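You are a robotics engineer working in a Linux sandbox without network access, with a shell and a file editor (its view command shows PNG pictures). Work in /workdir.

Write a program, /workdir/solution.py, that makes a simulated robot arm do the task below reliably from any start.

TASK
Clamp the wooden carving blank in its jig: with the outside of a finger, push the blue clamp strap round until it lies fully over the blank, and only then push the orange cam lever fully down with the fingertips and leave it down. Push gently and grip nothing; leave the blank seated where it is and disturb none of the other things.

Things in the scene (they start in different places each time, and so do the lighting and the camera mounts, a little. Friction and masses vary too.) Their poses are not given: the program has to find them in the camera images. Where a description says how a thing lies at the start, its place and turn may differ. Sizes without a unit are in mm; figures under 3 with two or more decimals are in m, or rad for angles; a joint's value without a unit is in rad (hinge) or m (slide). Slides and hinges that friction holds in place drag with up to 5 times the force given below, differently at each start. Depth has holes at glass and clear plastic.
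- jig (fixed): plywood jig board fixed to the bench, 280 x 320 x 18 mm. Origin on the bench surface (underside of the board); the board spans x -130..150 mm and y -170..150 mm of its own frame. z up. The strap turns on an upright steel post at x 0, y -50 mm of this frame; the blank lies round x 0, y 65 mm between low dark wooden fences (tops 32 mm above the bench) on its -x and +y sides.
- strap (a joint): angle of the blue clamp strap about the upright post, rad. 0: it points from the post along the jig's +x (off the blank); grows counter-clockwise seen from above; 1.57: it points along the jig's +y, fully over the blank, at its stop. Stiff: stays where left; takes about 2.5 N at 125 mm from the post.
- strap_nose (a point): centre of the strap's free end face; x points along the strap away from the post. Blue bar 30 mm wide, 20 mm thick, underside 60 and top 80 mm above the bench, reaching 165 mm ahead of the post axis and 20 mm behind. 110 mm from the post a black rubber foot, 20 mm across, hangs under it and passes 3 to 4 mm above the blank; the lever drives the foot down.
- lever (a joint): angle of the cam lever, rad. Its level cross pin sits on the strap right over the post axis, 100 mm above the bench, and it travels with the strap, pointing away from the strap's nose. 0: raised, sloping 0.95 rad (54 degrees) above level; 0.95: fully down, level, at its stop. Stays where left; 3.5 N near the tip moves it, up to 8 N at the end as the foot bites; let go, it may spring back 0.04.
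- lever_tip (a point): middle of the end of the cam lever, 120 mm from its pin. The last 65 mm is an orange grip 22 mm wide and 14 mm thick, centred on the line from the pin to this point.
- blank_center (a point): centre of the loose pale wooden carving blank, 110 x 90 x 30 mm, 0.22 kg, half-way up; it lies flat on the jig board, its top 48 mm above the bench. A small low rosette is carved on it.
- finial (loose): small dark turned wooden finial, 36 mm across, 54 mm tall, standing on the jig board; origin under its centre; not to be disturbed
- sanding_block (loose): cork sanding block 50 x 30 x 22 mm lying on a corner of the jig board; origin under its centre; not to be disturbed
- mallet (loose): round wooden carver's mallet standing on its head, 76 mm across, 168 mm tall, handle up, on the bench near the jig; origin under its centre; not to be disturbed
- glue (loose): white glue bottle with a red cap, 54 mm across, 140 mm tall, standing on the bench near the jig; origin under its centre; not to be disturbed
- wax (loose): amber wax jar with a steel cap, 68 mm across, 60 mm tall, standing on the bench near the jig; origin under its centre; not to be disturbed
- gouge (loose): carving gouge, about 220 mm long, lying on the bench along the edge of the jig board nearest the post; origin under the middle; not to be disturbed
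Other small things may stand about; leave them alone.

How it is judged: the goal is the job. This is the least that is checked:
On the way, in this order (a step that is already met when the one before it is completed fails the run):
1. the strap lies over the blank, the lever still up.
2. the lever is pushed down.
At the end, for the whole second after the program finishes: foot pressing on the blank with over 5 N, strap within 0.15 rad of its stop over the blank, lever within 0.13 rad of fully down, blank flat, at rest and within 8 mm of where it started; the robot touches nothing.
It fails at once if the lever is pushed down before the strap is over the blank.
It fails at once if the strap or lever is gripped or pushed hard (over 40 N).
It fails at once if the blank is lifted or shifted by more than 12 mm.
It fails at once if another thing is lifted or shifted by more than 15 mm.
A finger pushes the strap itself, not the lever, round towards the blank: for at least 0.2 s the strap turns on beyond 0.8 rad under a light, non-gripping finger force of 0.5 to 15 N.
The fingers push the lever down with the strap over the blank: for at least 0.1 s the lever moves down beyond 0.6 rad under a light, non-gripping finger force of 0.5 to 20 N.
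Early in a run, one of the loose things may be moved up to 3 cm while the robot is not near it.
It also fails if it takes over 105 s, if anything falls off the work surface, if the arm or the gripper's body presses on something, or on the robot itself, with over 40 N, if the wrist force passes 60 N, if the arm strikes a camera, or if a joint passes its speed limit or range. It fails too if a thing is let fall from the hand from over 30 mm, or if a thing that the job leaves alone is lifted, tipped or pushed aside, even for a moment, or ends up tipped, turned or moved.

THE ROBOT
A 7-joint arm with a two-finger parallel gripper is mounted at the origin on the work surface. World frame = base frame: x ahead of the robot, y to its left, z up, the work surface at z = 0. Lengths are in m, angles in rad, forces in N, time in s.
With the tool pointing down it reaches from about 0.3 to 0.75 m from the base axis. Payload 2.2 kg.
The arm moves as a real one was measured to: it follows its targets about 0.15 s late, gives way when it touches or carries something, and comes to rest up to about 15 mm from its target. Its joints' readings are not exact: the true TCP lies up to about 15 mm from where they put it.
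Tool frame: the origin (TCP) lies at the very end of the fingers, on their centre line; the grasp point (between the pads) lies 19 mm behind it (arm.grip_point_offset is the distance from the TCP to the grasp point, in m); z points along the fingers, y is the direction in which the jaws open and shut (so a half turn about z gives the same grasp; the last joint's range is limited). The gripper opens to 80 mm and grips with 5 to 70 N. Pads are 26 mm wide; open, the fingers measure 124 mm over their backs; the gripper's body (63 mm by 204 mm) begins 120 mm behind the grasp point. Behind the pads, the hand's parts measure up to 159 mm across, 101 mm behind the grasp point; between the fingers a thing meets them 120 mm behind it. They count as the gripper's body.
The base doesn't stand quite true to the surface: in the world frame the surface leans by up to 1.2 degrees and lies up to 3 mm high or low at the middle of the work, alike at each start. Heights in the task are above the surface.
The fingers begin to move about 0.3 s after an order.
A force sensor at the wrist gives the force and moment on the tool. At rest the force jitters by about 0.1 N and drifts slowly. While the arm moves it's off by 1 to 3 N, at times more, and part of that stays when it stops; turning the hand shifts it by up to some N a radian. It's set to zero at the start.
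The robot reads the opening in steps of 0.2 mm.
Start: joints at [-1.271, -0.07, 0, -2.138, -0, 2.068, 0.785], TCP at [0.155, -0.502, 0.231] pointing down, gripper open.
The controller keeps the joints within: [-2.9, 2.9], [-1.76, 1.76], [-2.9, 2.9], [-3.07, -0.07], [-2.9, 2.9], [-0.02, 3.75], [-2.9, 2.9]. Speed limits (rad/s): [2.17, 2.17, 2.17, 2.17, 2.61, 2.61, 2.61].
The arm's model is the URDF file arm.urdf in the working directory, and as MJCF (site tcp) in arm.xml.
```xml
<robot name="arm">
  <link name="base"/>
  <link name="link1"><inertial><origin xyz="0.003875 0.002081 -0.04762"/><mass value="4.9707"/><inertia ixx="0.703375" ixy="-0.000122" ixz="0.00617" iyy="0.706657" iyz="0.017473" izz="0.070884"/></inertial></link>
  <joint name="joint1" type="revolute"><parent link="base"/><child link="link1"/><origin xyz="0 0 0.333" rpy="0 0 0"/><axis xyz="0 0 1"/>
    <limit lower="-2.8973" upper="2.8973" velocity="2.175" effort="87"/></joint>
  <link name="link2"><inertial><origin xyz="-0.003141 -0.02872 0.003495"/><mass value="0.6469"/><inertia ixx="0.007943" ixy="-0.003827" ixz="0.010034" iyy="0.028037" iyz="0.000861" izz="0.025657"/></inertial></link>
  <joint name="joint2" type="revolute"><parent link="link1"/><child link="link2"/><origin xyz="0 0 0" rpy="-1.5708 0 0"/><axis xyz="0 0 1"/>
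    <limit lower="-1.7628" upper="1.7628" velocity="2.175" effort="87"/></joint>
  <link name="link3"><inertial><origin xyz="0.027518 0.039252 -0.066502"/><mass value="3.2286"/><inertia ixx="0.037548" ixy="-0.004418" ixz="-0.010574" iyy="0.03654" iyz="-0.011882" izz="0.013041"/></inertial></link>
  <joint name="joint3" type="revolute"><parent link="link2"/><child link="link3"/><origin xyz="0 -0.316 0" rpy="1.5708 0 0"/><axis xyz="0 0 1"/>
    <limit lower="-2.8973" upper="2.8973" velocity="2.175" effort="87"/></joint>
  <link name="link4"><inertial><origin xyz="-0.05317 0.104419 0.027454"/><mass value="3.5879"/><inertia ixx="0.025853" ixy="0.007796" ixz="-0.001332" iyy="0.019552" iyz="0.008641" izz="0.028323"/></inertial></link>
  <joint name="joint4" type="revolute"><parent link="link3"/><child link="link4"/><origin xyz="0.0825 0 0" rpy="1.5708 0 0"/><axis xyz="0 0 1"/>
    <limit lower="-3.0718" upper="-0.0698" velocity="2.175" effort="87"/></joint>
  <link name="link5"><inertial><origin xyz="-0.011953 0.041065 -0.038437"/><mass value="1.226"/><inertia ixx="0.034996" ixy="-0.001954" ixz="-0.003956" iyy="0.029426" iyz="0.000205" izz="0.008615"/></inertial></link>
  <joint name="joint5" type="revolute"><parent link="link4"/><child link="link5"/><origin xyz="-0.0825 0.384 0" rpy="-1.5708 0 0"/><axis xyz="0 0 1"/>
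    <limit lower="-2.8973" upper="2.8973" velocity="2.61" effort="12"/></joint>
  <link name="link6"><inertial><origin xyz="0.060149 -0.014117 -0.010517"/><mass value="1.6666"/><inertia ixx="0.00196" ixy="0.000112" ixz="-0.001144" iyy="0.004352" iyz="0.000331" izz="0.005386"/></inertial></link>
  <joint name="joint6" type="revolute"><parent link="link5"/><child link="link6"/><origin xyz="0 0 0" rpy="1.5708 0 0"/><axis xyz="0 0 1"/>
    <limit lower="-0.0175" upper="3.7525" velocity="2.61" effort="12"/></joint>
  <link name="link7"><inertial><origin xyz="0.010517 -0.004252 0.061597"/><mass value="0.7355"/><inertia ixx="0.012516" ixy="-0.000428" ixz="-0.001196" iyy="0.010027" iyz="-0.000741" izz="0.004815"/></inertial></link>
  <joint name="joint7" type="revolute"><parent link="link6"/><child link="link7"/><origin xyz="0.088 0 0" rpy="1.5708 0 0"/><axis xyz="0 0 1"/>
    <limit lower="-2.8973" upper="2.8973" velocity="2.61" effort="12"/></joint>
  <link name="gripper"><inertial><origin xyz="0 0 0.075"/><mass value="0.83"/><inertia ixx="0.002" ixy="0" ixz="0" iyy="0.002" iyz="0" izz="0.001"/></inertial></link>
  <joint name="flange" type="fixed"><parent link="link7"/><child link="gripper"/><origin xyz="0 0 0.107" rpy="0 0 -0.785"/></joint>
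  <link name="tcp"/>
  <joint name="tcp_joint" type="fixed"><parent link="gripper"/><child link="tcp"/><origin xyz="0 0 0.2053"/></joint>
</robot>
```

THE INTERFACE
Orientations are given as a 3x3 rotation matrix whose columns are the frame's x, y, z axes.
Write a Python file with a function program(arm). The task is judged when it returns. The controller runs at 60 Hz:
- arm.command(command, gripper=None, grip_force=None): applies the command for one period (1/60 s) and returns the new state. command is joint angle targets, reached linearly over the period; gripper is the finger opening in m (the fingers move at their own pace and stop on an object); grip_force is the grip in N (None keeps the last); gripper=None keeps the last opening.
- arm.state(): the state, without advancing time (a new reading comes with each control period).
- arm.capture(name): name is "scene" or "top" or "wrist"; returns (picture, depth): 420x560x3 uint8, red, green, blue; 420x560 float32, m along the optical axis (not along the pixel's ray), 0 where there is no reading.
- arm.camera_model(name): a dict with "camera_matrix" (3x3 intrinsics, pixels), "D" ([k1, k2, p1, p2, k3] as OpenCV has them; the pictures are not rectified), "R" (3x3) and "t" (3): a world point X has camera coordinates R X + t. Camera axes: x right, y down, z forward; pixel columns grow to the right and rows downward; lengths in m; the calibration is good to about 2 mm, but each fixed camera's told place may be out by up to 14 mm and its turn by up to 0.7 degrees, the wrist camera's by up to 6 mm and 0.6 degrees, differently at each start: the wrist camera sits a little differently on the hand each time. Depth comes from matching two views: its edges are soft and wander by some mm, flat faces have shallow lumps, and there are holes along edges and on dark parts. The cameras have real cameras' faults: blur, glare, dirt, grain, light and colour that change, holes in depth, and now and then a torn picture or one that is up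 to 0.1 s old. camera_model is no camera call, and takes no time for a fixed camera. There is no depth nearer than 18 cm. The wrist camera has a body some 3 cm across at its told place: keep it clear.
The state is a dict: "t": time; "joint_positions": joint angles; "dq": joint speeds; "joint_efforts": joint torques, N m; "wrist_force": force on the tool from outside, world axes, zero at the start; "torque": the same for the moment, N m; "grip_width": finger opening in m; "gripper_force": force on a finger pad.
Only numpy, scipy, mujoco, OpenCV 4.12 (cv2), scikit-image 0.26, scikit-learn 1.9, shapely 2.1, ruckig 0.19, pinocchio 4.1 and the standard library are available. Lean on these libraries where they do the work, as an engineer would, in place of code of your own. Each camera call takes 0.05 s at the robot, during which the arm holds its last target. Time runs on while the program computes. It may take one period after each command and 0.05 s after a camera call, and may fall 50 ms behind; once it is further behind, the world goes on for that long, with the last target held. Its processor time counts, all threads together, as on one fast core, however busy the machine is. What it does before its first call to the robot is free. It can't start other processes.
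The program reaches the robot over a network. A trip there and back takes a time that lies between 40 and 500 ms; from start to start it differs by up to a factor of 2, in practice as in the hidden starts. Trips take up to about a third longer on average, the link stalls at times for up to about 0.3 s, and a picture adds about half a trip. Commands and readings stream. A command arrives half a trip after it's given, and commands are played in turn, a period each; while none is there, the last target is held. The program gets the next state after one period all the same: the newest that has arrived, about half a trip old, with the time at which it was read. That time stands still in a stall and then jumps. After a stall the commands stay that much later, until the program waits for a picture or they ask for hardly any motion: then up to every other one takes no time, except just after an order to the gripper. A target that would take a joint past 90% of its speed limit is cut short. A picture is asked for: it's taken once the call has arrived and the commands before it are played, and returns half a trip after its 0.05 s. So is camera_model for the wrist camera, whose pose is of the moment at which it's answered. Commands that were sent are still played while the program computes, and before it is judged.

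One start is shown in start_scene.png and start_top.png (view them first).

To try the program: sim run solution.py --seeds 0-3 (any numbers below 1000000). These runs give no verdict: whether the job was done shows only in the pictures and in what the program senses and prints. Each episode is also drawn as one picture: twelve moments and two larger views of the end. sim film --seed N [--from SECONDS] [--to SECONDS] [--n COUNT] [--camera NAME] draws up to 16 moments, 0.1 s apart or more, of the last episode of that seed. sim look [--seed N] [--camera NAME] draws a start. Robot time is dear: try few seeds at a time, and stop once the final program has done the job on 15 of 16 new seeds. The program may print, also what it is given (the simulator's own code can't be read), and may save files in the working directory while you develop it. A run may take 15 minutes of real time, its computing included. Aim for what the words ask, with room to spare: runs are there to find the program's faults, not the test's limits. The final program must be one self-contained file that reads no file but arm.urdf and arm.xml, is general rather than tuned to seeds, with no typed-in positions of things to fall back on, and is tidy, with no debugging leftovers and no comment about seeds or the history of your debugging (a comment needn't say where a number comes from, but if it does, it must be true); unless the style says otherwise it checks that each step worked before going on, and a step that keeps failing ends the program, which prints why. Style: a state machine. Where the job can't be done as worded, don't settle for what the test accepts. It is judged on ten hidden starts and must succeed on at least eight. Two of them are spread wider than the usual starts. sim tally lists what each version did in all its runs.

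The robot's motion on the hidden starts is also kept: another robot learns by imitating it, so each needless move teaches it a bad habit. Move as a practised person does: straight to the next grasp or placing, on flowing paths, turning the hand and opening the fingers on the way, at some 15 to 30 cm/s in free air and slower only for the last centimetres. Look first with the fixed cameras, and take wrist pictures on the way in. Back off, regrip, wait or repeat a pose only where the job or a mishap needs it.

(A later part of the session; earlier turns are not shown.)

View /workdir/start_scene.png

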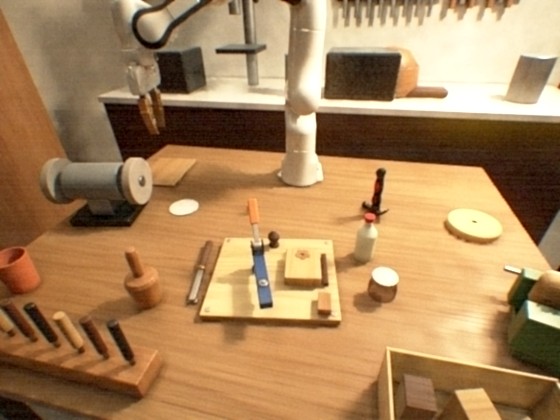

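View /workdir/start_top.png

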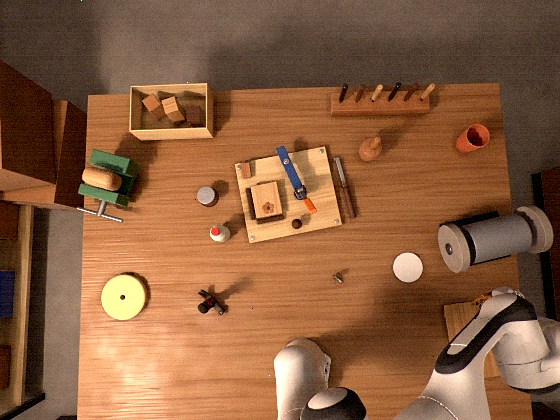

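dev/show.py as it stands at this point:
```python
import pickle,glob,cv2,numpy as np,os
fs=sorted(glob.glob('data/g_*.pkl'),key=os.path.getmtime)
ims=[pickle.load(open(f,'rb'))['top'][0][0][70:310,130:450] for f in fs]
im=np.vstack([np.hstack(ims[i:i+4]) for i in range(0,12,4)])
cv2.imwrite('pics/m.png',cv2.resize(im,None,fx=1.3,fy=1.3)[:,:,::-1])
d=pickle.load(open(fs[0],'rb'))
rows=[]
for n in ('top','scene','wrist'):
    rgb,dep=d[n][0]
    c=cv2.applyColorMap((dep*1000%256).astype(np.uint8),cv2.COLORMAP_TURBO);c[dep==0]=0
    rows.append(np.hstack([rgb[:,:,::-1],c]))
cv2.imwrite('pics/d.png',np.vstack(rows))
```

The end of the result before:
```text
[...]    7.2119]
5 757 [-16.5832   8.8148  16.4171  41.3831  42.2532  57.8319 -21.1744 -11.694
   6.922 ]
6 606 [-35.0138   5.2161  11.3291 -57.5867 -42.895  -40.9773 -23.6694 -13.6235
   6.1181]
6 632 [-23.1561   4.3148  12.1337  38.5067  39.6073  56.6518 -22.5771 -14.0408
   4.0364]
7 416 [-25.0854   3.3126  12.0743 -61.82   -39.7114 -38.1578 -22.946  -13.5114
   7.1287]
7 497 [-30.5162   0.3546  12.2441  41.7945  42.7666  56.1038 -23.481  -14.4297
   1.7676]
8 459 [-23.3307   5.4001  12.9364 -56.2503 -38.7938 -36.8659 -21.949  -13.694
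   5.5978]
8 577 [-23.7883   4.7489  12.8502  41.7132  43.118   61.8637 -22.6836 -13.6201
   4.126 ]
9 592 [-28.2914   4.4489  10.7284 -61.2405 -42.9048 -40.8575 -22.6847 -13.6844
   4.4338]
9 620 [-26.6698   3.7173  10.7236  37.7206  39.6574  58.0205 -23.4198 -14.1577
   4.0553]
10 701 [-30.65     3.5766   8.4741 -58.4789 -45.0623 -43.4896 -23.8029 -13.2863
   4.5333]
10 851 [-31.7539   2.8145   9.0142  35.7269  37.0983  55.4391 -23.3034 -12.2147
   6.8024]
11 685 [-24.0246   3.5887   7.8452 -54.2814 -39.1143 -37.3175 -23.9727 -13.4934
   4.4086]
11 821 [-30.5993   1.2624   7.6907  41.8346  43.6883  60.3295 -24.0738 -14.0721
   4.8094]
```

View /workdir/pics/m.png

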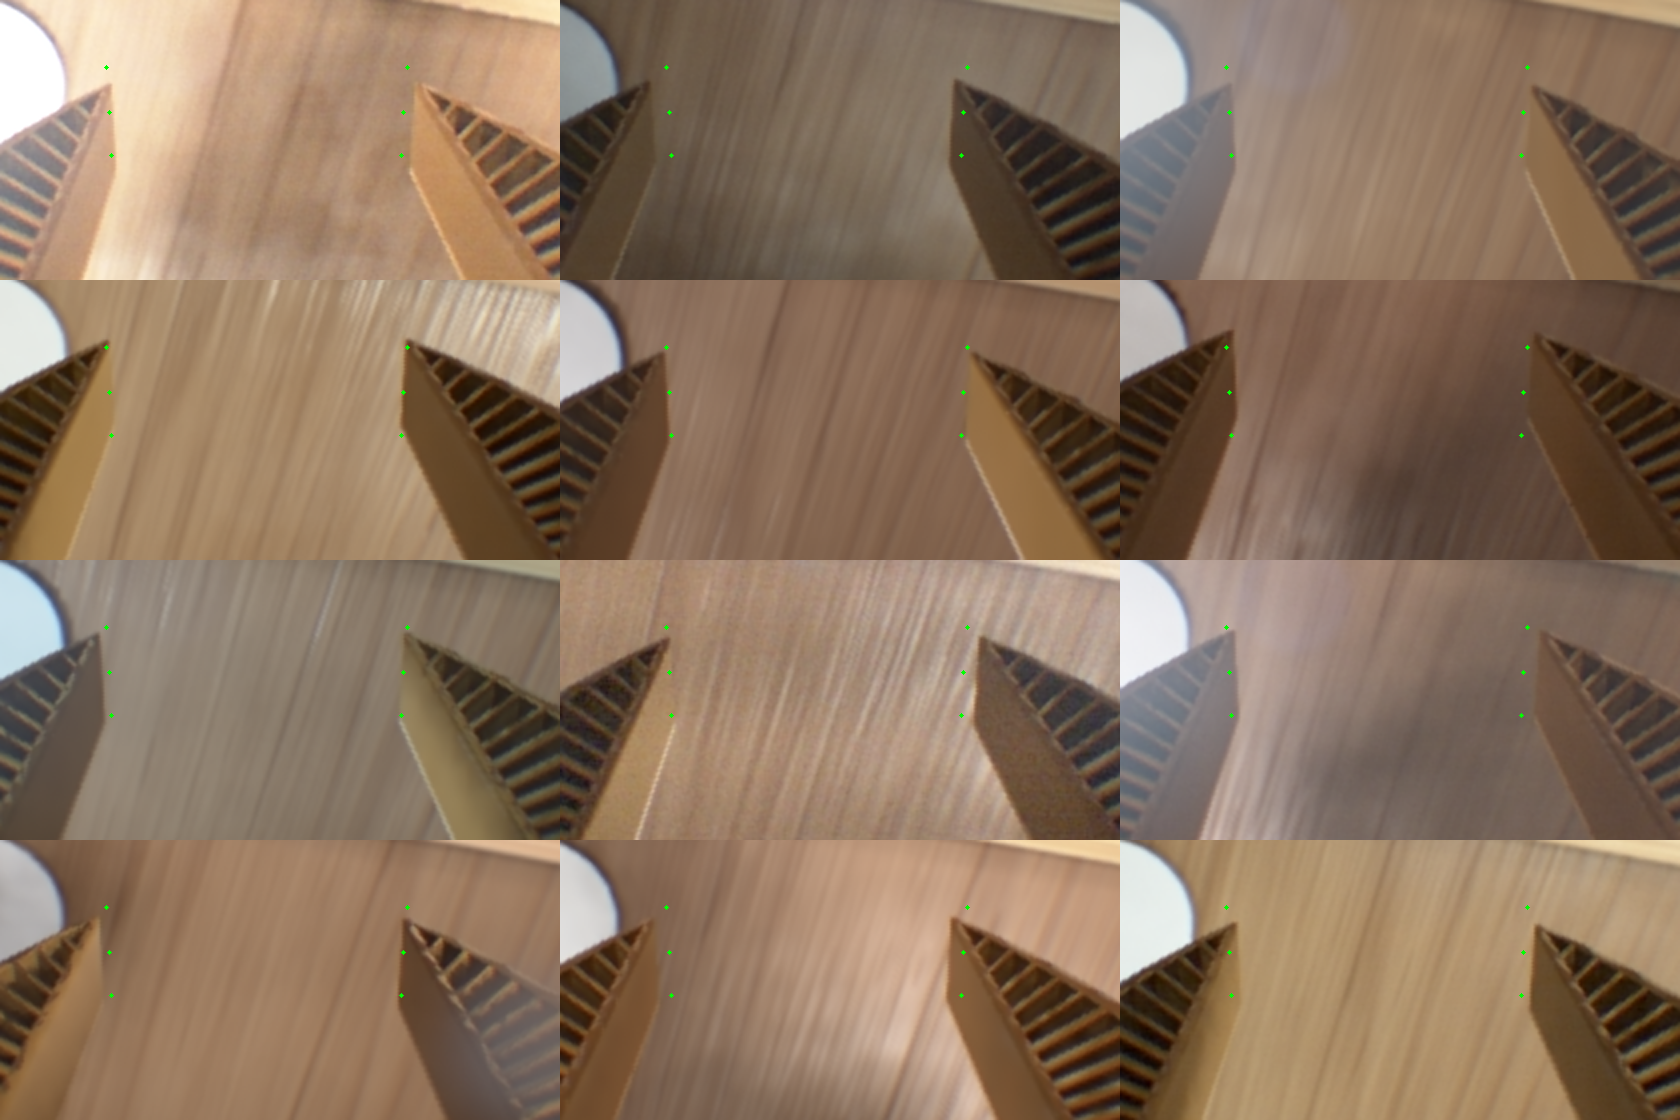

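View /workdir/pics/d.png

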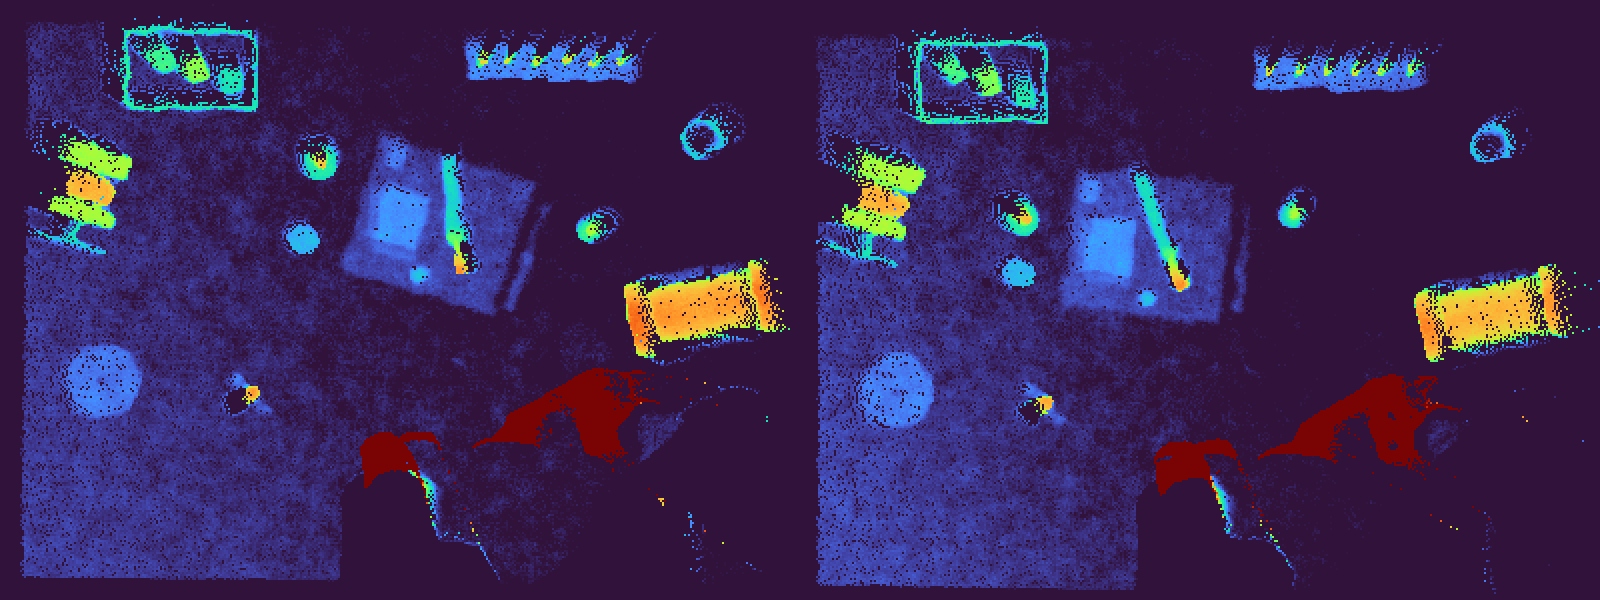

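```bash
cd /workdir; cat > dev/percep.py <<'E'
"""Clamp the carving blank: push the strap round over it, then push the cam lever down.

The program is a state machine (see Job): find the jig with the top camera, measure the strap
with the wrist camera on the way in, sweep it to its stop with the back of a finger, check it
on the way to the lever, press the lever down along its arc with the fingertips, lift off, check.
"""
from dataclasses import dataclass

import cv2
import mujoco
import numpy as np
from scipy.interpolate import BSpline
from scipy.optimize import least_squares
from scipy.special import expit

# The jig. Heights are above the bench, plan positions are from the post in the jig's axes.
BOARD_CENTRE, BOARD_HALF, BOARD_TOP = np.array([0.010, 0.040]), np.array([0.140, 0.160]), 0.018
BLANK_CENTRE, BLANK_HALF, BLANK_TOP = np.array([0.0, 0.115]), np.array([0.055, 0.045]), 0.048
STRAP_REACH, STRAP_HALF_WIDTH, STRAP_BOTTOM, STRAP_TOP = 0.165, 0.015, 0.060, 0.080
STRAP_STOP = 1.57
PIN_HEIGHT, LEVER_LENGTH, LEVER_HALF_THICKNESS, LEVER_STOP = 0.100, 0.120, 0.007, 0.95


class StepFailed(Exception):
    """A step did not work; the message says why."""


def wrap(angle):
    return (angle + np.pi) % (2 * np.pi) - np.pi


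def heading(angle):
    return np.array([np.cos(angle), np.sin(angle)])


def turned(angle):
    """Plan rotation matrix: its columns are the axes of a frame turned by `angle`."""
    return np.column_stack([heading(angle), heading(angle + np.pi / 2)])


# ---------------------------------------------------------------------------- seeing

@dataclass
class Jig:
    """The jig as measured in one picture, in world coordinates."""
    bench: np.ndarray      # the bench is z = bench @ (x, y, 1)
    post: np.ndarray
    yaw: float
    strap_heading: float
    lever: float           # nan where the lever could not be seen

    @property
    def strap(self):
        return wrap(self.strap_heading - self.yaw)

    def point(self, angle, along, across, height):
        """World point at a height above the bench, in axes on the post turned by `angle`."""
        xy = self.post + turned(angle) @ (along, across)
        return np.append(xy, self.bench @ (*xy, 1.0) + height)


class Lens:
    """The viewing direction of every pixel of a camera, scaled to unit depth."""

    def __init__(self, model, shape=(420, 560)):
        rows, cols = np.indices(shape, dtype=np.float32)
        pixels = np.stack([cols, rows], -1).reshape(-1, 1, 2)
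        flat = cv2.undistortPoints(pixels, np.asarray(model["camera_matrix"]), np.asarray(model["D"]))
        self.rays = np.dstack([flat.reshape(*shape, 2), np.ones(shape, np.float32)])


class View:
    """One picture with its depth, placed in the world."""

    def __init__(self, picture, depth, lens, origin, axes):
        self.picture, self.origin = picture, origin
        self.rays = lens.rays @ axes.T.astype(np.float32)
        self.valid = depth > 0
        self.points = self.rays * depth[..., None] + origin.astype(np.float32)

    def heights(self, plane):
        p = self.points
        return np.where(self.valid, p[..., 2] - plane[0] * p[..., 0] - plane[1] * p[..., 1] - plane[2], np.nan)

    def onto(self, mask, plane, height):
        """Where the rays of the masked pixels meet the level `height` above the plane."""
        normal = np.array([-plane[0], -plane[1], 1.0])
        rays = self.rays[mask]
        reach = (plane[2] + height - normal @ self.origin) / (rays @ normal)
        return self.origin[:2] + rays[:, :2] * reach[:, None]


def fit_bench(view):
    """The bench plane, fitted together with the board's top, which is parallel to it."""
    p = view.points[::5, ::5][view.valid[::5, ::5]].astype(float)
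    p = p[(np.abs(p[:, 2]) < 0.06) & (p[:, 0] > 0.15) & (np.linalg.norm(p[:, :2], axis=1) < 0.85)]
    if len(p) < 300:
        raise StepFailed("the bench is not in the picture")
    design = np.column_stack([p[:, :2], np.ones(len(p))])
    trios = np.random.default_rng(0).integers(len(p), size=(80, 3))
    planes = (np.linalg.pinv(design[trios]) @ p[trios, 2:])[..., 0]
    above = p[::4, 2] - planes @ design[::4].T
    plane = planes[np.argmax((np.abs(above) < 0.003).sum(1))]
    above = p[:, 2] - design @ plane
    if np.mean(np.abs(above + BOARD_TOP) < 0.004) > 0.08:
        plane = plane - (0, 0, BOARD_TOP)
    for _ in range(4):
        above = p[:, 2] - design @ plane
        level = np.where(above > BOARD_TOP / 2, BOARD_TOP, 0.0)
        on = np.abs(above - level) < 0.005
        plane = np.linalg.lstsq(design[on], (p[:, 2] - level)[on], rcond=None)[0]
    return plane


def strap_mask(view, height):
    """The pixels of the strap: the largest blue patch at the strap's height."""
    colour = cv2.GaussianBlur(view.picture.astype(np.float32), (0, 0), 0.8)
    blueness = (colour[..., 2] - colour[..., 0]) / (colour[..., 2] + colour[..., 0] + 20)
    level = (np.abs(height - STRAP_TOP) < 0.012) & (blueness > 0.04)
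    count, labels = cv2.connectedComponents(level.astype(np.uint8))
    if count < 2:
        raise StepFailed("no blue strap in the picture")
    core = labels == 1 + np.argmax(np.bincount(labels[level], blueness[level])[1:])
    ring = cv2.dilate(core.astype(np.uint8), np.ones((15, 15), np.uint8)) > 0
    edge = (np.median(blueness[core]) + np.percentile(blueness[ring], 25)) / 2
    _, labels = cv2.connectedComponents((blueness > edge).astype(np.uint8))
    inside = labels[core]
    return labels == np.bincount(inside[inside > 0]).argmax()


def fit_strap(view, bench, height):
    """Post position and strap heading, from the strap's outline cast on its middle level."""
    xy = view.onto(strap_mask(view, height), bench, (STRAP_TOP + STRAP_BOTTOM) / 2)
    if len(xy) < 150:
        raise StepFailed("too little of the strap is in the picture")
    centre = np.median(xy, axis=0)
    axis = np.linalg.svd(xy - centre, full_matrices=False)[2][0]
    angle = np.arctan2(axis[1], axis[0])
    tall = (view.points[(height > PIN_HEIGHT) & (height < 0.21)][:, :2] - centre) @ turned(angle)
    tall = tall[(np.abs(tall[:, 1]) < 0.02) & (np.abs(tall[:, 0]) < 0.16), 0]
    if len(tall) < 10:
        raise StepFailed("no lever on the blue bar")
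    if np.median(tall) > 0:
        angle += np.pi
    for _ in range(2):
        along, across = ((xy - centre) @ turned(angle)).T
        nose = np.percentile(along[np.abs(across) < 0.010], 99.5)
        slices = []
        for at in nose - np.arange(0.014, 0.125, 0.008):
            cut = across[np.abs(along - at) < 0.004]
            if len(cut) > 8:
                left, right = np.percentile(cut, [97, 3])
                slices.append((at, (left + right) / 2, left - right))
        if len(slices) < 8:
            raise StepFailed("the blue patch is too short for the strap")
        at, middle, width = np.transpose(slices)
        whole = np.abs(width - np.median(width)) < 0.004
        if whole.sum() < 6 or not 0.022 < np.median(width) < 0.05:
            raise StepFailed("the blue patch is not shaped like the strap")
        slope, offset = np.polyfit(at[whole], middle[whole], 1)
        end = centre + turned(angle) @ (nose, offset + slope * nose)
        angle += np.arctan(slope)
        centre = end - heading(angle) * STRAP_REACH / 2
    slant = abs((end - view.origin[:2]) @ heading(angle)) / (view.origin[2] - STRAP_TOP)
    overhang = slant * (STRAP_TOP - STRAP_BOTTOM) / 2
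    return end - heading(angle) * (STRAP_REACH + overhang), wrap(angle)


def fit_yaw(view, height, post, strap_heading):
    """The jig's turn: a height model of board and blank is fitted round the post."""
    near = (height < BLANK_TOP + 0.008) & (np.linalg.norm(view.points[..., :2] - post, axis=-1) < 0.30)
    step = max(1, near.sum() // 5000)
    xy, seen = view.points[near][::step, :2] - post, height[near][::step]

    def misfit(pose):
        local = (xy - pose[1:]) @ turned(pose[0])
        board, blank = (expit((half - np.abs(local - centre)).min(1) / 0.003)
                        for centre, half in ((BOARD_CENTRE, BOARD_HALF), (BLANK_CENTRE, BLANK_HALF)))
        return BOARD_TOP * board + (BLANK_TOP - BOARD_TOP) * blank - seen

    yaws = strap_heading - np.arange(-0.4, 1.9, 0.08)
    costs = [np.minimum(np.abs(misfit(np.array([yaw, 0, 0]))), 0.02).mean() for yaw in yaws]
    fit = least_squares(misfit, [yaws[np.argmin(costs)], 0, 0], loss="cauchy", f_scale=0.005,
                        x_scale=[1, 0.15, 0.15], max_nfev=12)
    if np.linalg.norm(fit.x[1:]) > 0.02 or np.mean(np.abs(fit.fun) < 0.007) < 0.6:
        raise StepFailed("the board does not lie round the post as it should")
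    return wrap(fit.x[0])


def fit_lever(view, height, post, strap_heading):
    """The lever's angle, from the upper face of its grip."""
    tall = height > PIN_HEIGHT - 0.01
    back, across = ((view.points[tall][:, :2] - post) @ turned(strap_heading + np.pi)).T
    up = height[tall] - PIN_HEIGHT
    radius = np.hypot(back, up)
    grip = (np.abs(across) < 0.007) & (back > 0.02) & (radius > 0.065) & (radius < LEVER_LENGTH - 0.008)
    if grip.sum() < 8:
        return np.nan
    slope = np.arctan2(up[grip], back[grip]) - np.arcsin(LEVER_HALF_THICKNESS / radius[grip])
    return LEVER_STOP - np.median(slope)


def measure_jig(view):
    bench = fit_bench(view)
    height = view.heights(bench)
    post, strap_heading = fit_strap(view, bench, height)
    return Jig(bench, post, fit_yaw(view, height, post, strap_heading), strap_heading,
               fit_lever(view, height, post, strap_heading))
E
cat > dev/t_top.py <<'E'
import sys;sys.path.insert(0,'dev')
from percep import *
import pickle,glob,os,time
np.set_printoptions(precision=4,suppress=True)
fs=sorted(glob.glob('data/g_*.pkl'),key=os.path.getmtime)
for i,f in enumerate(fs):
    d=pickle.load(open(f,'rb'))
    for n,k in(('top',0),('top',1),('scene',0)):
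        c=d[n][2];L=Lens(c);t=time.process_time()
        try:
            j=measure_jig(View(*d[n][k],L,-c['R'].T@c['t'],c['R'].T))
            print(i,n,j.bench,j.post,'yaw %.3f strap %.3f lever %.3f  %.2fs'%(j.yaw,j.strap,j.lever,time.process_time()-t))
        except StepFailed as e: print(i,n,e)
E
OMP_NUM_THREADS=1 python3 dev/t_top.py
```

```text
0 top [-0.0076  0.0155  0.004 ] [ 0.5257 -0.1125] yaw -0.302 strap 0.410 lever 0.110  0.22s
0 top [-0.0079  0.0154  0.0042] [ 0.5257 -0.1125] yaw -0.305 strap 0.413 lever 0.138  0.12s
0 scene [-0.0125  0.0219  0.0122] [ 0.4986 -0.1143] yaw -0.298 strap 0.378 lever 0.002  0.13s
1 top [-0.0095  0.0235  0.0016] [0.4927 0.0629] yaw -0.113 strap 0.450 lever 0.095  0.13s
1 top [-0.0107  0.0231  0.0022] [0.4928 0.0629] yaw -0.109 strap 0.446 lever 0.103  0.11s
1 scene [-0.0038  0.0196 -0.0058] [0.5033 0.0388] yaw -0.107 strap 0.466 lever 0.031  0.11s
2 top [-0.0002  0.0162  0.0121] [ 0.576  -0.0855] yaw 0.047 strap 0.386 lever 0.073  0.09s
2 top the board does not lie round the post as it should
2 scene the blue patch is not shaped like the strap
3 top [-0.0096  0.0143 -0.0106] [ 0.5052 -0.0496] yaw -0.591 strap 0.344 lever 0.051  0.11s
3 top [-0.0098  0.0138 -0.0103] [ 0.5051 -0.0495] yaw -0.598 strap 0.350 lever 0.041  0.12s
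3 scene [-0.0125  0.014   0.0133] [ 0.5004 -0.0507] yaw -0.572 strap 0.327 lever -0.072  0.12s
4 top [-0.0088  0.0056  0.0085] [ 0.5237 -0.0366] yaw -0.068 strap 0.525 lever 0.048  0.10s
4 top [-0.0082  0.005   0.0089] [ 0.5235 -0.0366] yaw -0.068 strap 0.524 lever 0.031  0.10s
4 scene [-0.0022  0.0091 -0.0086] [ 0.5167 -0.0279] yaw -0.060 strap 0.524 lever -0.011  0.11s
5 top [-0.0064  0.0139 -0.005 ] [0.5086 0.0972] yaw -0.206 strap 0.261 lever 0.045  0.12s
5 top [-0.0071  0.0131 -0.0049] [0.5087 0.0972] yaw -0.204 strap 0.259 lever 0.057  0.10s
5 scene [-0.0104  0.0084  0.0042] [0.501  0.0915] yaw -0.201 strap 0.262 lever -0.050  0.09s
6 top [ 0.0046  0.013  -0.002 ] [0.5325 0.0854] yaw -0.364 strap 0.146 lever 0.156  0.11s
6 top [ 0.0029  0.0124 -0.001 ] [0.5325 0.0854] yaw -0.361 strap 0.143 lever 0.139  0.11s
6 scene [-0.0118  0.0168  0.0073] [0.5263 0.0982] yaw -0.383 strap 0.131 lever 0.090  0.11s
7 top [-0.0037  0.0043 -0.0001] [ 0.483  -0.1824] yaw -0.153 strap 0.495 lever 0.091  0.12s
7 top [-0.0042  0.0048  0.0001] [ 0.4841 -0.1835] yaw -0.153 strap 0.508 lever 0.078  0.12s
7 scene [-0.0005  0.015  -0.001 ] [ 0.4828 -0.18  ] yaw -0.145 strap 0.474 lever 0.023  0.12s
8 top [-0.0048  0.0115  0.0037] [ 0.5446 -0.0334] yaw 0.452 strap 0.441 lever 0.058  0.16s
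8 top [-0.0032  0.0125  0.0027] [ 0.5446 -0.0335] yaw 0.451 strap 0.442 lever 0.032  0.11s
8 scene [-0.0022  0.0221 -0.0033] [ 0.5177 -0.0387] yaw 0.453 strap 0.453 lever -0.035  0.12s
9 top [-0.0052  0.0135  0.0022] [0.4972 0.1087] yaw 0.124 strap 0.239 lever 0.100  0.10s
9 top [-0.0055  0.012   0.0025] [0.4971 0.1091] yaw 0.120 strap 0.239 lever 0.098  0.12s
9 scene [ 0.002   0.0049 -0.009 ] [0.4981 0.1109] yaw 0.134 strap 0.246 lever 0.002  0.11s
10 top [-0.0085  0.0228 -0.0024] [ 0.4742 -0.1107] yaw -0.175 strap 0.364 lever 0.031  0.16s
10 top [-0.0089  0.0226 -0.0021] [ 0.4741 -0.1104] yaw -0.166 strap 0.352 lever 0.045  0.11s
10 scene [-0.0003  0.0188 -0.0017] [ 0.4655 -0.0997] yaw -0.172 strap 0.329 lever -0.049  0.10s
11 top the board does not lie round the post as it should
11 top the board does not lie round the post as it should
11 scene [-0.0106  0.0102  0.0032] [0.444  0.0447] yaw 0.082 strap 0.526 lever -0.004  0.11s
```

```bash
cd /workdir; cat > dev/dbg.py <<'E'
import sys;sys.path.insert(0,'dev')
from percep import *
import pickle,glob,os,time
fs=sorted(glob.glob('data/g_*.pkl'),key=os.path.getmtime)
out=[]
for i,n,k in((2,'top',1),(11,'top',0),(2,'scene',0)):
    d=pickle.load(open(fs[i],'rb'));c=d[n][2];v=View(*d[n][k],Lens(c),-c['R'].T@c['t'],c['R'].T)
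    b=fit_bench(v);h=v.heights(b);m=strap_mask(v,h);print(b)
    try:print(fit_strap(v,b,h))
    except Exception as e:print(e)
    im=v.picture[:,:,::-1].copy();im2=im.copy();im2[m]=(0,255,0)
    hh=cv2.applyColorMap(np.clip(np.nan_to_num(h)*2000+30,0,255).astype(np.uint8),cv2.COLORMAP_TURBO)
    out.append(np.hstack([x[120:330,170:430] for x in(im,im2,hh)]))
cv2.imwrite('pics/d.png',cv2.resize(np.vstack(out),None,fx=2,fy=2))
E
python3 dev/dbg.py
```

View /workdir/pics/d.png

```text
[-0.00038348  0.01565274  0.01236154]
(array([ 0.52420464, -0.1088428 ]), np.float64(0.430022475072386))
[-0.01372758  0.01164894  0.00619995]
(array([0.39061539, 0.02831043]), np.float64(0.5731385439047907))
[-0.00534145  0.02467701 -0.00654507]
the blue patch is not shaped like the strap
```

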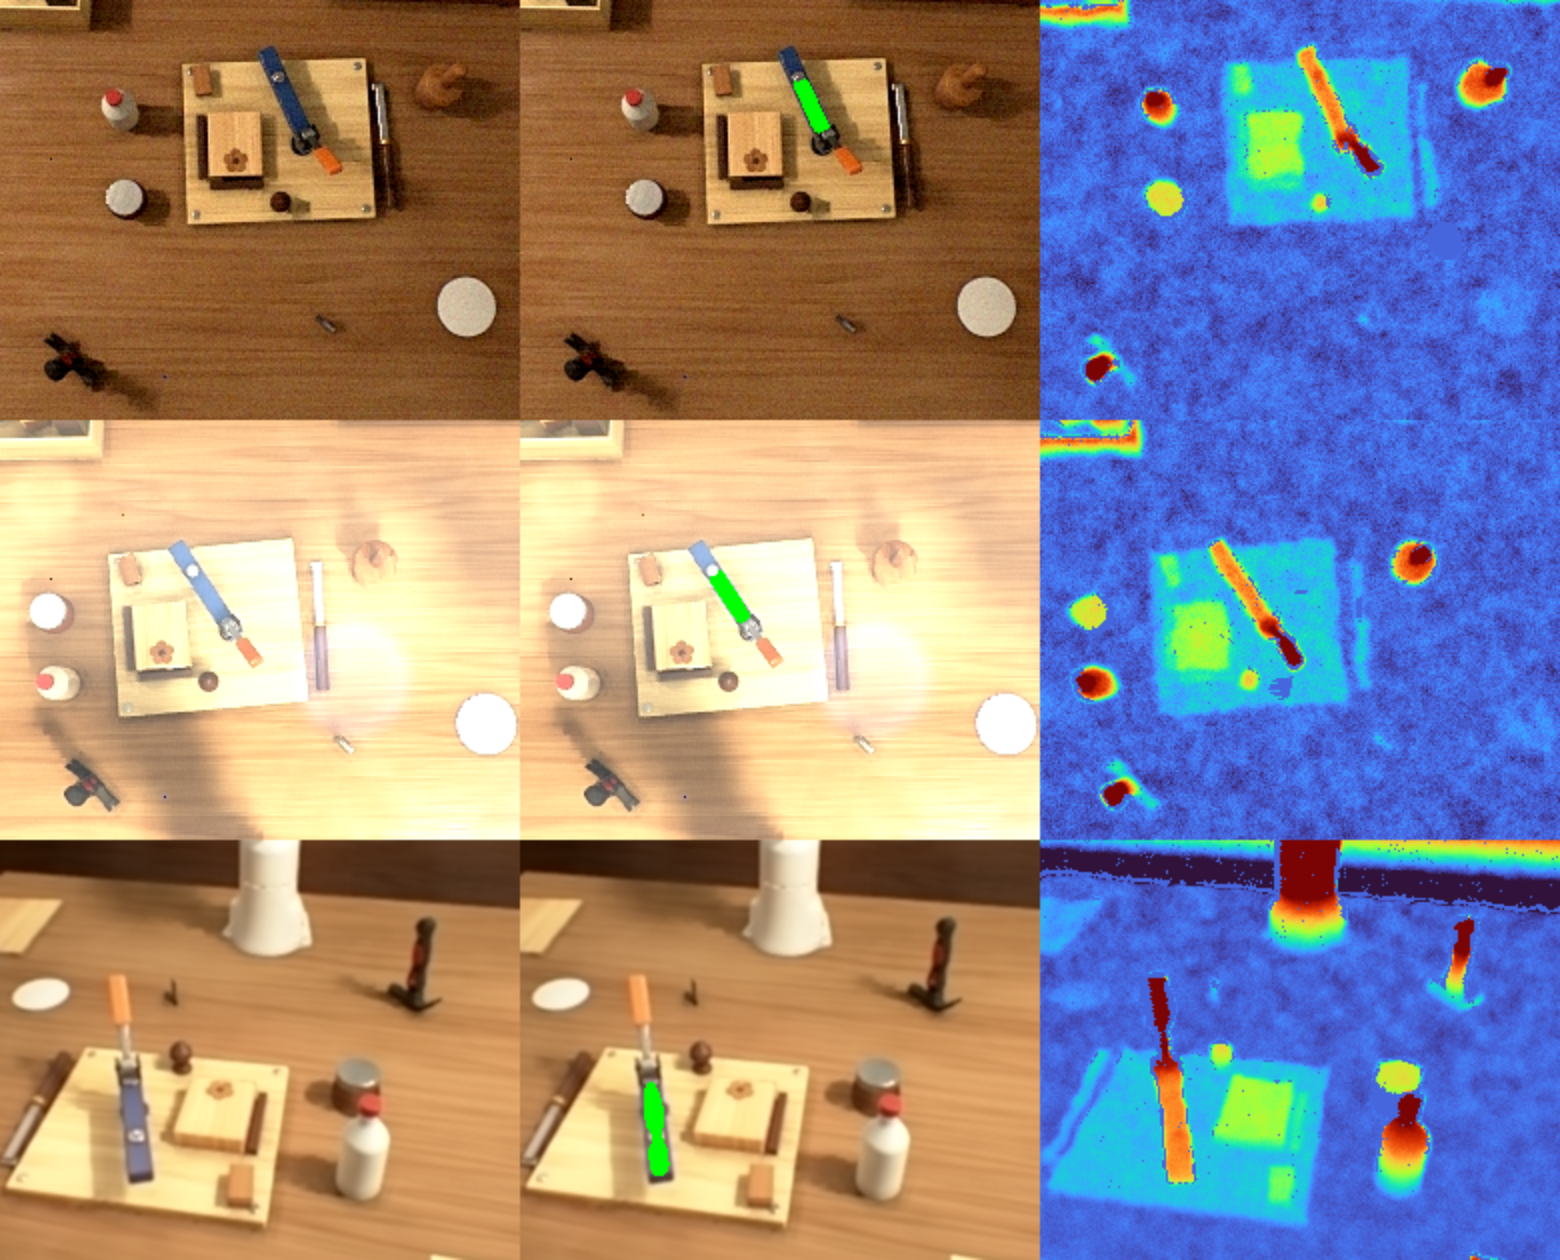

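```bash
cd /workdir; python3 - <<'E'
s=open('dev/percep.py').read()
a=s.index('def strap_mask');b=s.index('    if len(xy) < 150')
s=s[:a]+'''def strap_masks(view, height):
    """Patches at the height of the strap's top, the bluest first, each filled out by colour."""
    colour = cv2.GaussianBlur(view.picture.astype(np.float32), (0, 0), 0.8)
    blueness = (colour[..., 2] - colour[..., 0]) / (colour[..., 2] + colour[..., 0] + 20)
    wood = np.median(blueness[np.abs(height) < 0.03])
    level = np.abs(height - STRAP_TOP) < 0.010
    joined = cv2.morphologyEx(level.astype(np.uint8), cv2.MORPH_CLOSE, np.ones((3, 3), np.uint8))
    count, patches = cv2.connectedComponents(joined)
    scores = np.bincount(patches[level], np.maximum(blueness[level] - wood / 2, 0) ** 2, count)
    for patch in 1 + np.argsort(-scores[1:])[:3]:
        core = patches == patch
        blue = np.percentile(blueness[core], 75)
        if blue > wood + 0.1:
            _, labels = cv2.connectedComponents((core | (blueness > (blue + wood) / 2)).astype(np.uint8))
            yield labels == labels[core][0]


def fit_strap(view, bench, height, mask):
    """Post position and strap heading, from the strap's outline cast on its middle level."""
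    xy = view.onto(mask, bench, (STRAP_TOP + STRAP_BOTTOM) / 2)
'''+s[b:]
a=s.index('def measure_jig')
s=s[:a]+'''def measure_jig(view):
    bench = fit_bench(view)
    height = view.heights(bench)
    doubts = []
    for mask in strap_masks(view, height):
        try:
            post, strap_heading = fit_strap(view, bench, height, mask)
            yaw = fit_yaw(view, height, post, strap_heading)
        except StepFailed as doubt:
            doubts.append(doubt)
        else:
            return Jig(bench, post, yaw, strap_heading, fit_lever(view, height, post, strap_heading))
    raise doubts[0] if doubts else StepFailed("no blue strap in the picture")
'''
open('dev/percep.py','w').write(s)
E
OMP_NUM_THREADS=1 python3 dev/t_top.py
```

```text
0 top [-0.0076  0.0155  0.004 ] [ 0.5261 -0.1135] yaw -0.303 strap 0.422 lever 0.112  0.14s
0 top [-0.0079  0.0154  0.0042] [ 0.5261 -0.1135] yaw -0.301 strap 0.420 lever 0.142  0.14s
0 scene [-0.0125  0.0219  0.0122] [ 0.5026 -0.1143] yaw -0.299 strap 0.386 lever 0.032  0.14s
1 top [-0.0095  0.0235  0.0016] [0.4934 0.0631] yaw -0.112 strap 0.451 lever 0.098  0.12s
1 top [-0.0107  0.0231  0.0022] [0.4945 0.0633] yaw -0.108 strap 0.448 lever 0.116  0.11s
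1 scene [-0.0038  0.0196 -0.0058] [0.506  0.0406] yaw -0.104 strap 0.455 lever 0.062  0.14s
2 top [-0.0002  0.0162  0.0121] [ 0.5759 -0.0855] yaw 0.044 strap 0.392 lever 0.072  0.14s
2 top [-0.0004  0.0157  0.0124] [ 0.5757 -0.0851] yaw 0.044 strap 0.387 lever 0.079  0.11s
2 scene [-0.0053  0.0247 -0.0065] [ 0.5556 -0.0796] yaw 0.052 strap 0.376 lever 0.018  0.10s
3 top [-0.0096  0.0143 -0.0106] [ 0.5053 -0.0503] yaw -0.593 strap 0.348 lever 0.050  0.10s
3 top [-0.0098  0.0138 -0.0103] [ 0.5054 -0.0496] yaw -0.594 strap 0.342 lever 0.043  0.12s
3 scene [-0.0125  0.014   0.0133] [ 0.5031 -0.0528] yaw -0.570 strap 0.327 lever -0.043  0.12s
4 top [-0.0088  0.0056  0.0085] [ 0.524  -0.0351] yaw -0.063 strap 0.511 lever 0.056  0.12s
4 top [-0.0082  0.005   0.0089] [ 0.524  -0.0356] yaw -0.064 strap 0.515 lever 0.049  0.11s
4 scene [-0.0022  0.0091 -0.0086] [ 0.5191 -0.0248] yaw -0.060 strap 0.514 lever 0.022  0.13s
5 top [-0.0064  0.0139 -0.005 ] [0.5086 0.0972] yaw -0.211 strap 0.266 lever 0.045  0.16s
5 top [-0.0071  0.0131 -0.0049] [0.5087 0.0972] yaw -0.209 strap 0.264 lever 0.057  0.09s
5 scene [-0.0104  0.0084  0.0042] [0.5029 0.0918] yaw -0.200 strap 0.258 lever -0.033  0.11s
6 top [ 0.0046  0.013  -0.002 ] [0.5336 0.085 ] yaw -0.362 strap 0.149 lever 0.167  0.13s
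6 top [ 0.0029  0.0124 -0.001 ] [0.5338 0.0852] yaw -0.361 strap 0.144 lever 0.150  0.11s
6 scene [-0.0118  0.0168  0.0073] [0.5267 0.0982] yaw -0.382 strap 0.124 lever 0.093  0.11s
7 top [-0.0037  0.0043 -0.0001] [ 0.483  -0.1824] yaw -0.152 strap 0.492 lever 0.092  0.13s
7 top [-0.0042  0.0048  0.0001] [ 0.4843 -0.184 ] yaw -0.153 strap 0.508 lever 0.081  0.12s
7 scene [-0.0005  0.015  -0.001 ] [ 0.4844 -0.1803] yaw -0.146 strap 0.477 lever 0.034  0.14s
8 top [-0.0048  0.0115  0.0037] [ 0.5446 -0.0335] yaw 0.452 strap 0.442 lever 0.059  0.09s
8 top [-0.0032  0.0125  0.0027] [ 0.5441 -0.0331] yaw 0.454 strap 0.435 lever 0.032  0.10s
8 scene [-0.0022  0.0221 -0.0033] [ 0.5178 -0.0376] yaw 0.455 strap 0.446 lever -0.027  0.10s
9 top [-0.0052  0.0135  0.0022] [0.4974 0.1082] yaw 0.125 strap 0.243 lever 0.105  0.09s
9 top [-0.0055  0.012   0.0025] [0.4971 0.1091] yaw 0.122 strap 0.238 lever 0.099  0.09s
9 scene [ 0.002   0.0049 -0.009 ] [0.5008 0.1118] yaw 0.135 strap 0.241 lever 0.029  0.11s
10 top [-0.0085  0.0228 -0.0024] [ 0.4743 -0.1119] yaw -0.174 strap 0.372 lever 0.027  0.10s
10 top [-0.0089  0.0226 -0.0021] [ 0.4741 -0.1105] yaw -0.163 strap 0.351 lever 0.046  0.11s
10 scene [-0.0003  0.0188 -0.0017] [ 0.4665 -0.1006] yaw -0.173 strap 0.338 lever -0.041  0.12s
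11 top [-0.0137  0.0116  0.0062] [0.4397 0.0599] yaw 0.077 strap 0.500 lever 0.099  0.14s
11 top [-0.014   0.0115  0.0065] [0.4402 0.0601] yaw 0.075 strap 0.503 lever 0.090  0.12s
11 scene [-0.0106  0.0102  0.0032] [0.4491 0.0505] yaw 0.084 strap 0.504 lever 0.069  0.13s
```

```bash
cd /workdir; cat > dev/arm0.py <<'E'


# ---------------------------------------------------------------------------- moving
PERIOD = 1 / 60
GAP = 0.004

def glide(start, legs, blend=0.5):
    knots, times = [np.asarray(start)], [0.0]
    for pose, speed in legs:
        step = pose - knots[-1]
        times.append(times[-1] + max(np.linalg.norm(step[:3]) / speed, abs(step[3]) / 1.5, 1e-6))
        knots.append(pose)
    window = np.hanning(int(blend / PERIOD) | 1)
    t = np.arange(-blend, times[-1] + blend + PERIOD, PERIOD)
    return np.column_stack([np.convolve(np.interp(t, times, k), window / window.sum(), "valid") for k in np.transpose(knots)])

class Robot:
    def __init__(self, arm):
        self.model = mujoco.MjModel.from_xml_path("arm.xml")
        self.data = mujoco.MjData(self.model)
        self.arm = arm
        self.state = arm.state()
        self.q = np.array(self.state["joint_positions"])
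        p, R = self.forward(self.q)
        self.pose = np.append(p, np.arctan2(R[1, 0], R[0, 0]))
        self.lead = np.zeros(3)
        t=self.state['t']
        m = arm.camera_model("wrist")
        self.state = arm.state()
        self.delay = self.state['t']-t+0.15
        print('delay',self.delay)
        self.lens = Lens(m)
        self.cam_p, self.cam_R = R.T @ (-m["R"].T @ m["t"] - p), R.T @ m["R"].T
        self.sent=[self.pose[:3]]*90
        self.log=[]
    def forward(self, q):
        self.data.qpos[:] = q
        mujoco.mj_kinematics(self.model, self.data)
        return self.data.site_xpos[0].copy(), self.data.site_xmat[0].reshape(3, 3).copy()
    def solve(self, p, yaw):
        c, s = heading(yaw)
        goal = np.array([[c, s, 0], [s, -c, 0], [0, 0, -1.0]])
        q, jac = self.q.copy(), np.zeros((6, 7))
        for _ in range(2):
            at, R = self.forward(q)
            mujoco.mj_comPos(self.model, self.data)
            mujoco.mj_jacSite(self.model, self.data, jac[:3], jac[3:], 0)
            err = np.append(p - at, np.cross(R.T, goal.T).sum(0) / 2)
            jac[:, 2] = 0
            q += jac.T @ np.linalg.solve(jac @ jac.T + 1e-5 * np.eye(6), err)
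        return q
    def tip(self): return self.forward(self.state["joint_positions"])[0]
    def step(self, pose, gain=0.0):
        self.pose = pose
        self.sent.append(pose[:3])
        n=int(self.delay/PERIOD)
        past=np.array(self.sent[-n-10:-max(n-6,1)])-self.tip()
        self.lead += gain*PERIOD*past[np.argmin(np.linalg.norm(past,axis=1))]
        self.q = self.solve(pose[:3] + self.lead, pose[3])
        self.state = s = self.arm.command(self.q)
        self.log.append(np.r_[s['t'],pose,self.lead,self.tip(),s['wrist_force'],s['grip_width'],s['gripper_force'],self.q,s['joint_positions']])
    def run(self, legs, gain=0.0, blend=0.5):
        for p in glide(self.pose, legs, blend): self.step(p, gain)
    def hold(self, t, gain=0.0):
        for _ in range(int(t/PERIOD)): self.step(self.pose, gain)
    def look(self):
        pic, dep = self.arm.capture("wrist")
        self.state = self.arm.state()
        p, R = self.forward(self.state["joint_positions"])
        self.pics.append((pic,dep,p,R,self.cam_p,self.cam_R))
        return View(pic, np.where(dep>0.22,dep,0), self.lens, p + R @ self.cam_p, R @ self.cam_R)

def program(arm):
    import pickle,hashlib
    r=Robot(arm); r.pics=[]
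    c=arm.camera_model('top'); h=hashlib.md5(np.asarray(c['t']).tobytes()).hexdigest()[:6]
    try:
        j=measure_jig(View(*arm.capture('top'),Lens(c),-c['R'].T@c['t'],c['R'].T)); print(j,j.strap)
        a=j.strap_heading
        look=np.append(j.point(a,.13,-.03,.21),a)
        mid=r.pose+(look-r.pose)*.3; mid[2]=.28
        mid2=r.pose+(look-r.pose)*.8; mid2[2]=.27
        r.run([(mid,.3),(mid2,.3),(look,.25)]); r.hold(.2)
        v=r.look(); r.hold(.6); v=r.look(); arm.command(r.q,GAP,40); j=measure_jig(v); print(j,j.strap)
        a=j.strap_heading
        r.run([(np.append(j.point(a,.143,-.045,.10),a),.15)]); r.hold(1); r.hold(2,1.)
        r.run([(np.append(j.point(a,.143,-.045,.064),a),.1)],1.); r.hold(1,1.)
        legs=[(np.append(j.point(b,.143,-.025,.064),b),.06) for b in np.linspace(a,j.yaw+1.5,30)]
        r.run(legs,1.); r.hold(1)
        F0=r.state['wrist_force']
        for b in np.arange(j.yaw+1.5,j.yaw+1.85,.07*PERIOD):
            r.step(np.append(j.point(b,.143,-.025,.064),b))
            if np.linalg.norm(r.state['wrist_force']-F0)>10: break
        r.hold(.7); b=j.yaw+1.57
        r.run([(np.append(j.point(b,.143,-.05,.07),b),.1),(np.append(j.point(b,.135,-.045,.13),b-.2),.2),(np.append(j.point(b,-.02,.012,.24),b-np.pi/2),.25)],1.); r.hold(.3)
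        j=measure_jig(r.look()); print(j,j.strap)
        b=j.strap_heading
        def P(l):
            f=.95-l
            return np.append(j.point(b,-.105*np.cos(f)+.007*np.sin(f),0,.1+.105*np.sin(f)+.007*np.cos(f)),b-np.pi/2)
        if j.strap>1.45:
            r.run([(P(-.15),.1)],1.); r.hold(1,1.)
            r.run([(P(l),.04) for l in np.linspace(-.15,.8,20)],1.); r.hold(1)
            e=P(.8)
            for l in np.arange(.8,1.3,.1*PERIOD):
                r.step(P(min(l,.95))-(0,0,.105*max(0,l-.95),0))
                if np.linalg.norm(r.state['wrist_force'])>26: break
            r.hold(.7)
            r.run([(np.append(j.point(b,-.08,.012,.2),b-np.pi/2),.15)],0.); r.hold(.3)
            j=measure_jig(r.look()); print(j,j.strap)
    finally:
        pickle.dump((np.array(r.log),r.pics),open(f'data/e_{h}.pkl','wb')); print(h)
E
cat dev/percep.py dev/arm0.py > dev/exp.py; sim run dev/exp.py --seeds 0-1
```

```text
seed 0: stopped at 35.77 s: the program stopped with an error, or used up its computing time (35.77 s, 0.29 s of it while the program computed)
  peaks (forces smoothed over 0.04 s; joint_speed as a share of its limit): {'wrist_N': 31.01, 'joint_speed': 0.46}
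  printed:
    Traceback (most recent call last):
      File "/workdir/dev/exp.py", line 326, in program
        j=measure_jig(r.look()); print(j,j.strap)
      File "/workdir/dev/exp.py", line 216, in measure_jig
        raise doubts[0] if doubts else StepFailed("no blue strap in the picture")
      File "/workdir/dev/exp.py", line 211, in measure_jig
        yaw = fit_yaw(view, height, post, strap_heading)
      File "/workdir/dev/exp.py", line 187, in fit_yaw
        raise StepFailed("the board does not lie round the post as it should")
    program.StepFailed: the board does not lie round the post as it should
    delay 0.3083
    Jig(bench=array([-0.00881895,  0.01592592,  0.00458922]), post=array([ 0.52620096, -0.113534  ]), yaw=np.float64(-0.30463281221466154), strap_heading=np.float64(0.1190872861365686), lever=np.float64(0.11637900907653831)) 0.42372009835123015
    Jig(bench=array([ 0.00813703, -0.00457992, -0.00410354]), post=array([ 0.52222101, -0.12850825]), yaw=np.float64(-0.2704779465287408), strap_heading=np.float64(0.14720942835778317), lever=nan) 0.41768737488652397
    Jig(bench=array([ 0.00745125, -0.00473391, -0.00237812]), post=array([ 0.52139721, -0.1261134 ]), yaw=np.float64(-0.25961290939364057), strap_heading=np.float64(1.299040177572448), lever=np.float64(0.08581539101337454)) 1.558653086966089
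    a57f43
seed 1: stopped at 36.79 s: the program stopped with an error, or used up its computing time (36.79 s, 0.28 s of it while the program computed)
  peaks (forces smoothed over 0.04 s; joint_speed as a share of its limit): {'wrist_N': 31.93, 'joint_speed': 0.45}
  printed:
    Traceback (most recent call last):
      File "/workdir/dev/exp.py", line 326, in program
        j=measure_jig(r.look()); print(j,j.strap)
      File "/workdir/dev/exp.py", line 216, in measure_jig
        raise doubts[0] if doubts else StepFailed("no blue strap in the picture")
      File "/workdir/dev/exp.py", line 211, in measure_jig
        yaw = fit_yaw(view, height, post, strap_heading)
      File "/workdir/dev/exp.py", line 187, in fit_yaw
        raise StepFailed("the board does not lie round the post as it should")
    program.StepFailed: the board does not lie round the post as it should
    delay 0.3667
    Jig(bench=array([-0.00860437,  0.02380346,  0.00137949]), post=array([0.49251275, 0.06322451]), yaw=np.float64(-0.1004798936861846), strap_heading=np.float64(0.3340131438591962), lever=np.float64(0.10880653229680715)) 0.4344930375453808
    Jig(bench=array([ 0.01449454, -0.00427236, -0.00523429]), post=array([0.5121649 , 0.03670593]), yaw=np.float64(-0.0740888499777248), strap_heading=np.float64(0.3688044253848588), lever=np.float64(0.11043036385639748)) 0.4428932753625836
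    Jig(bench=array([ 0.01115363, -0.00596487, -0.00272947]), post=array([0.51061226, 0.03849393]), yaw=np.float64(-0.0680002820128891), strap_heading=np.float64(1.4811469691246009), lever=np.float64(0.10014787219473809)) 1.54914725113749
    27c6f9
seed 0 drawn, picture: /workdir/pics/film_14_0.png
seed 1 drawn, picture: /workdir/pics/film_14_1.png
2 run
```

View /workdir/pics/film_14_0.png

```bash
cd /workdir; python3 -c "import matplotlib; print(matplotlib.__version__)"; cat > dev/plot.py <<'E'
import pickle,sys,numpy as np,cv2
np.set_printoptions(precision=1,suppress=True,linewidth=200)
rows=[]
for h in sys.argv[1:]:
    L,pics=pickle.load(open(f'data/e_{h}.pkl','rb'))
    for l in L[::18]: print('%.2f'%l[0],l[1:4]*1000,'%.2f'%l[4],'lead',l[5:8]*1000,'tip-cmd',(l[8:11]-l[1:4]-l[5:8])*1000,'F',l[11:14],'%.1f %.1f'%(l[14]*1000,l[15]))
    ps=[pics[0]]+pics[2:]
    rows.append(np.hstack([p[0][:,:,::-1] for p in ps]))
    cs=[]
    for p in ps:
        c=cv2.applyColorMap(np.clip((p[1]-.17)*800,0,255).astype(np.uint8),cv2.COLORMAP_TURBO);c[p[1]==0]=0;cs.append(c)
    rows.append(np.hstack(cs))
cv2.imwrite('pics/d.png',np.vstack(rows))
E
python3 dev/plot.py a57f43 27c6f9
```

View /workdir/pics/d.png

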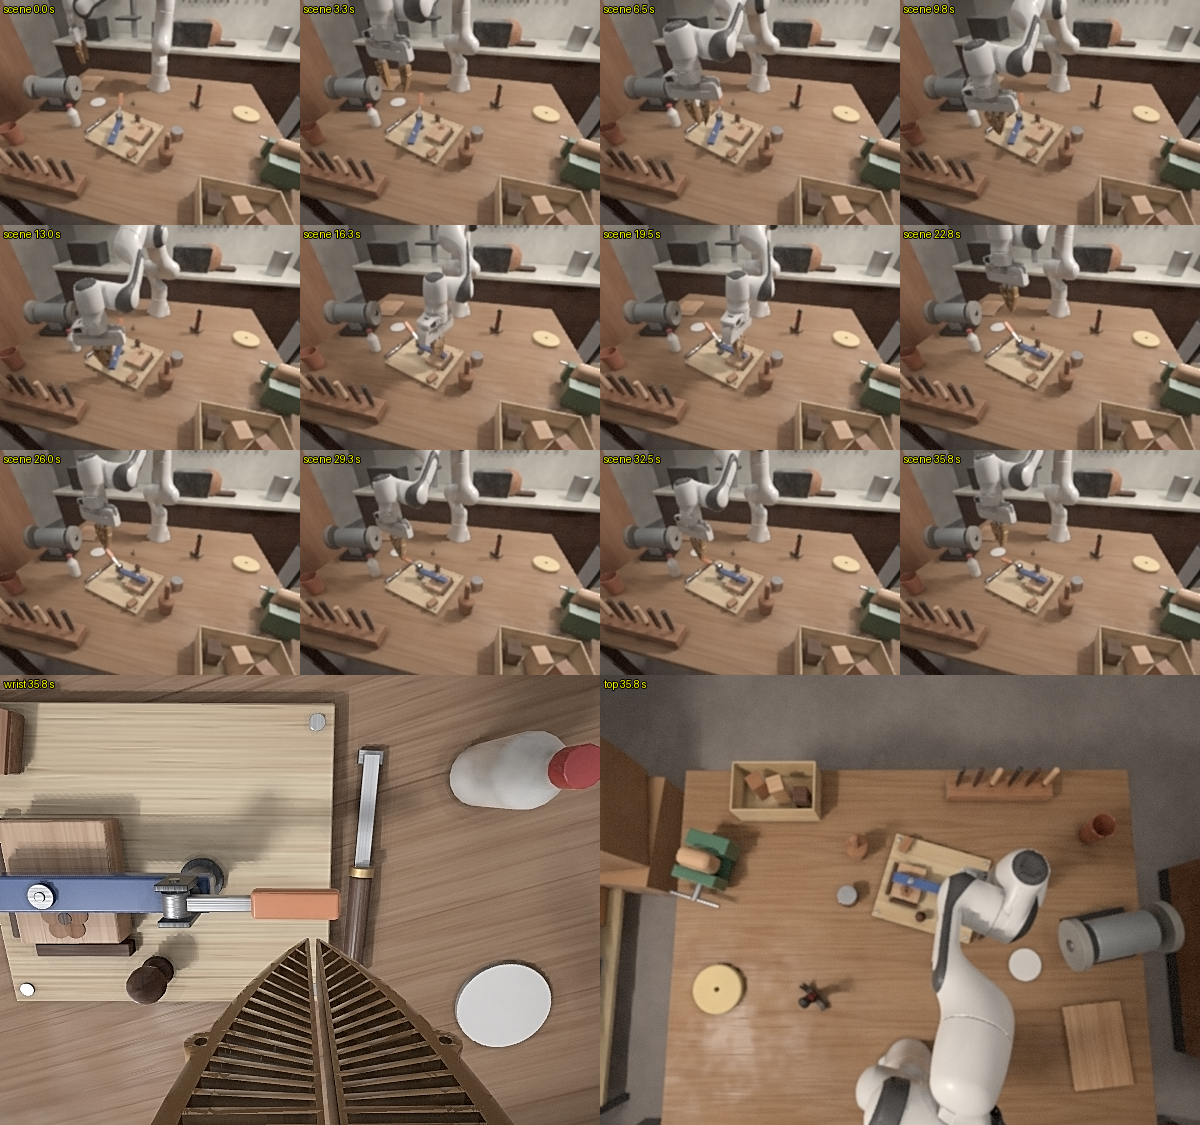

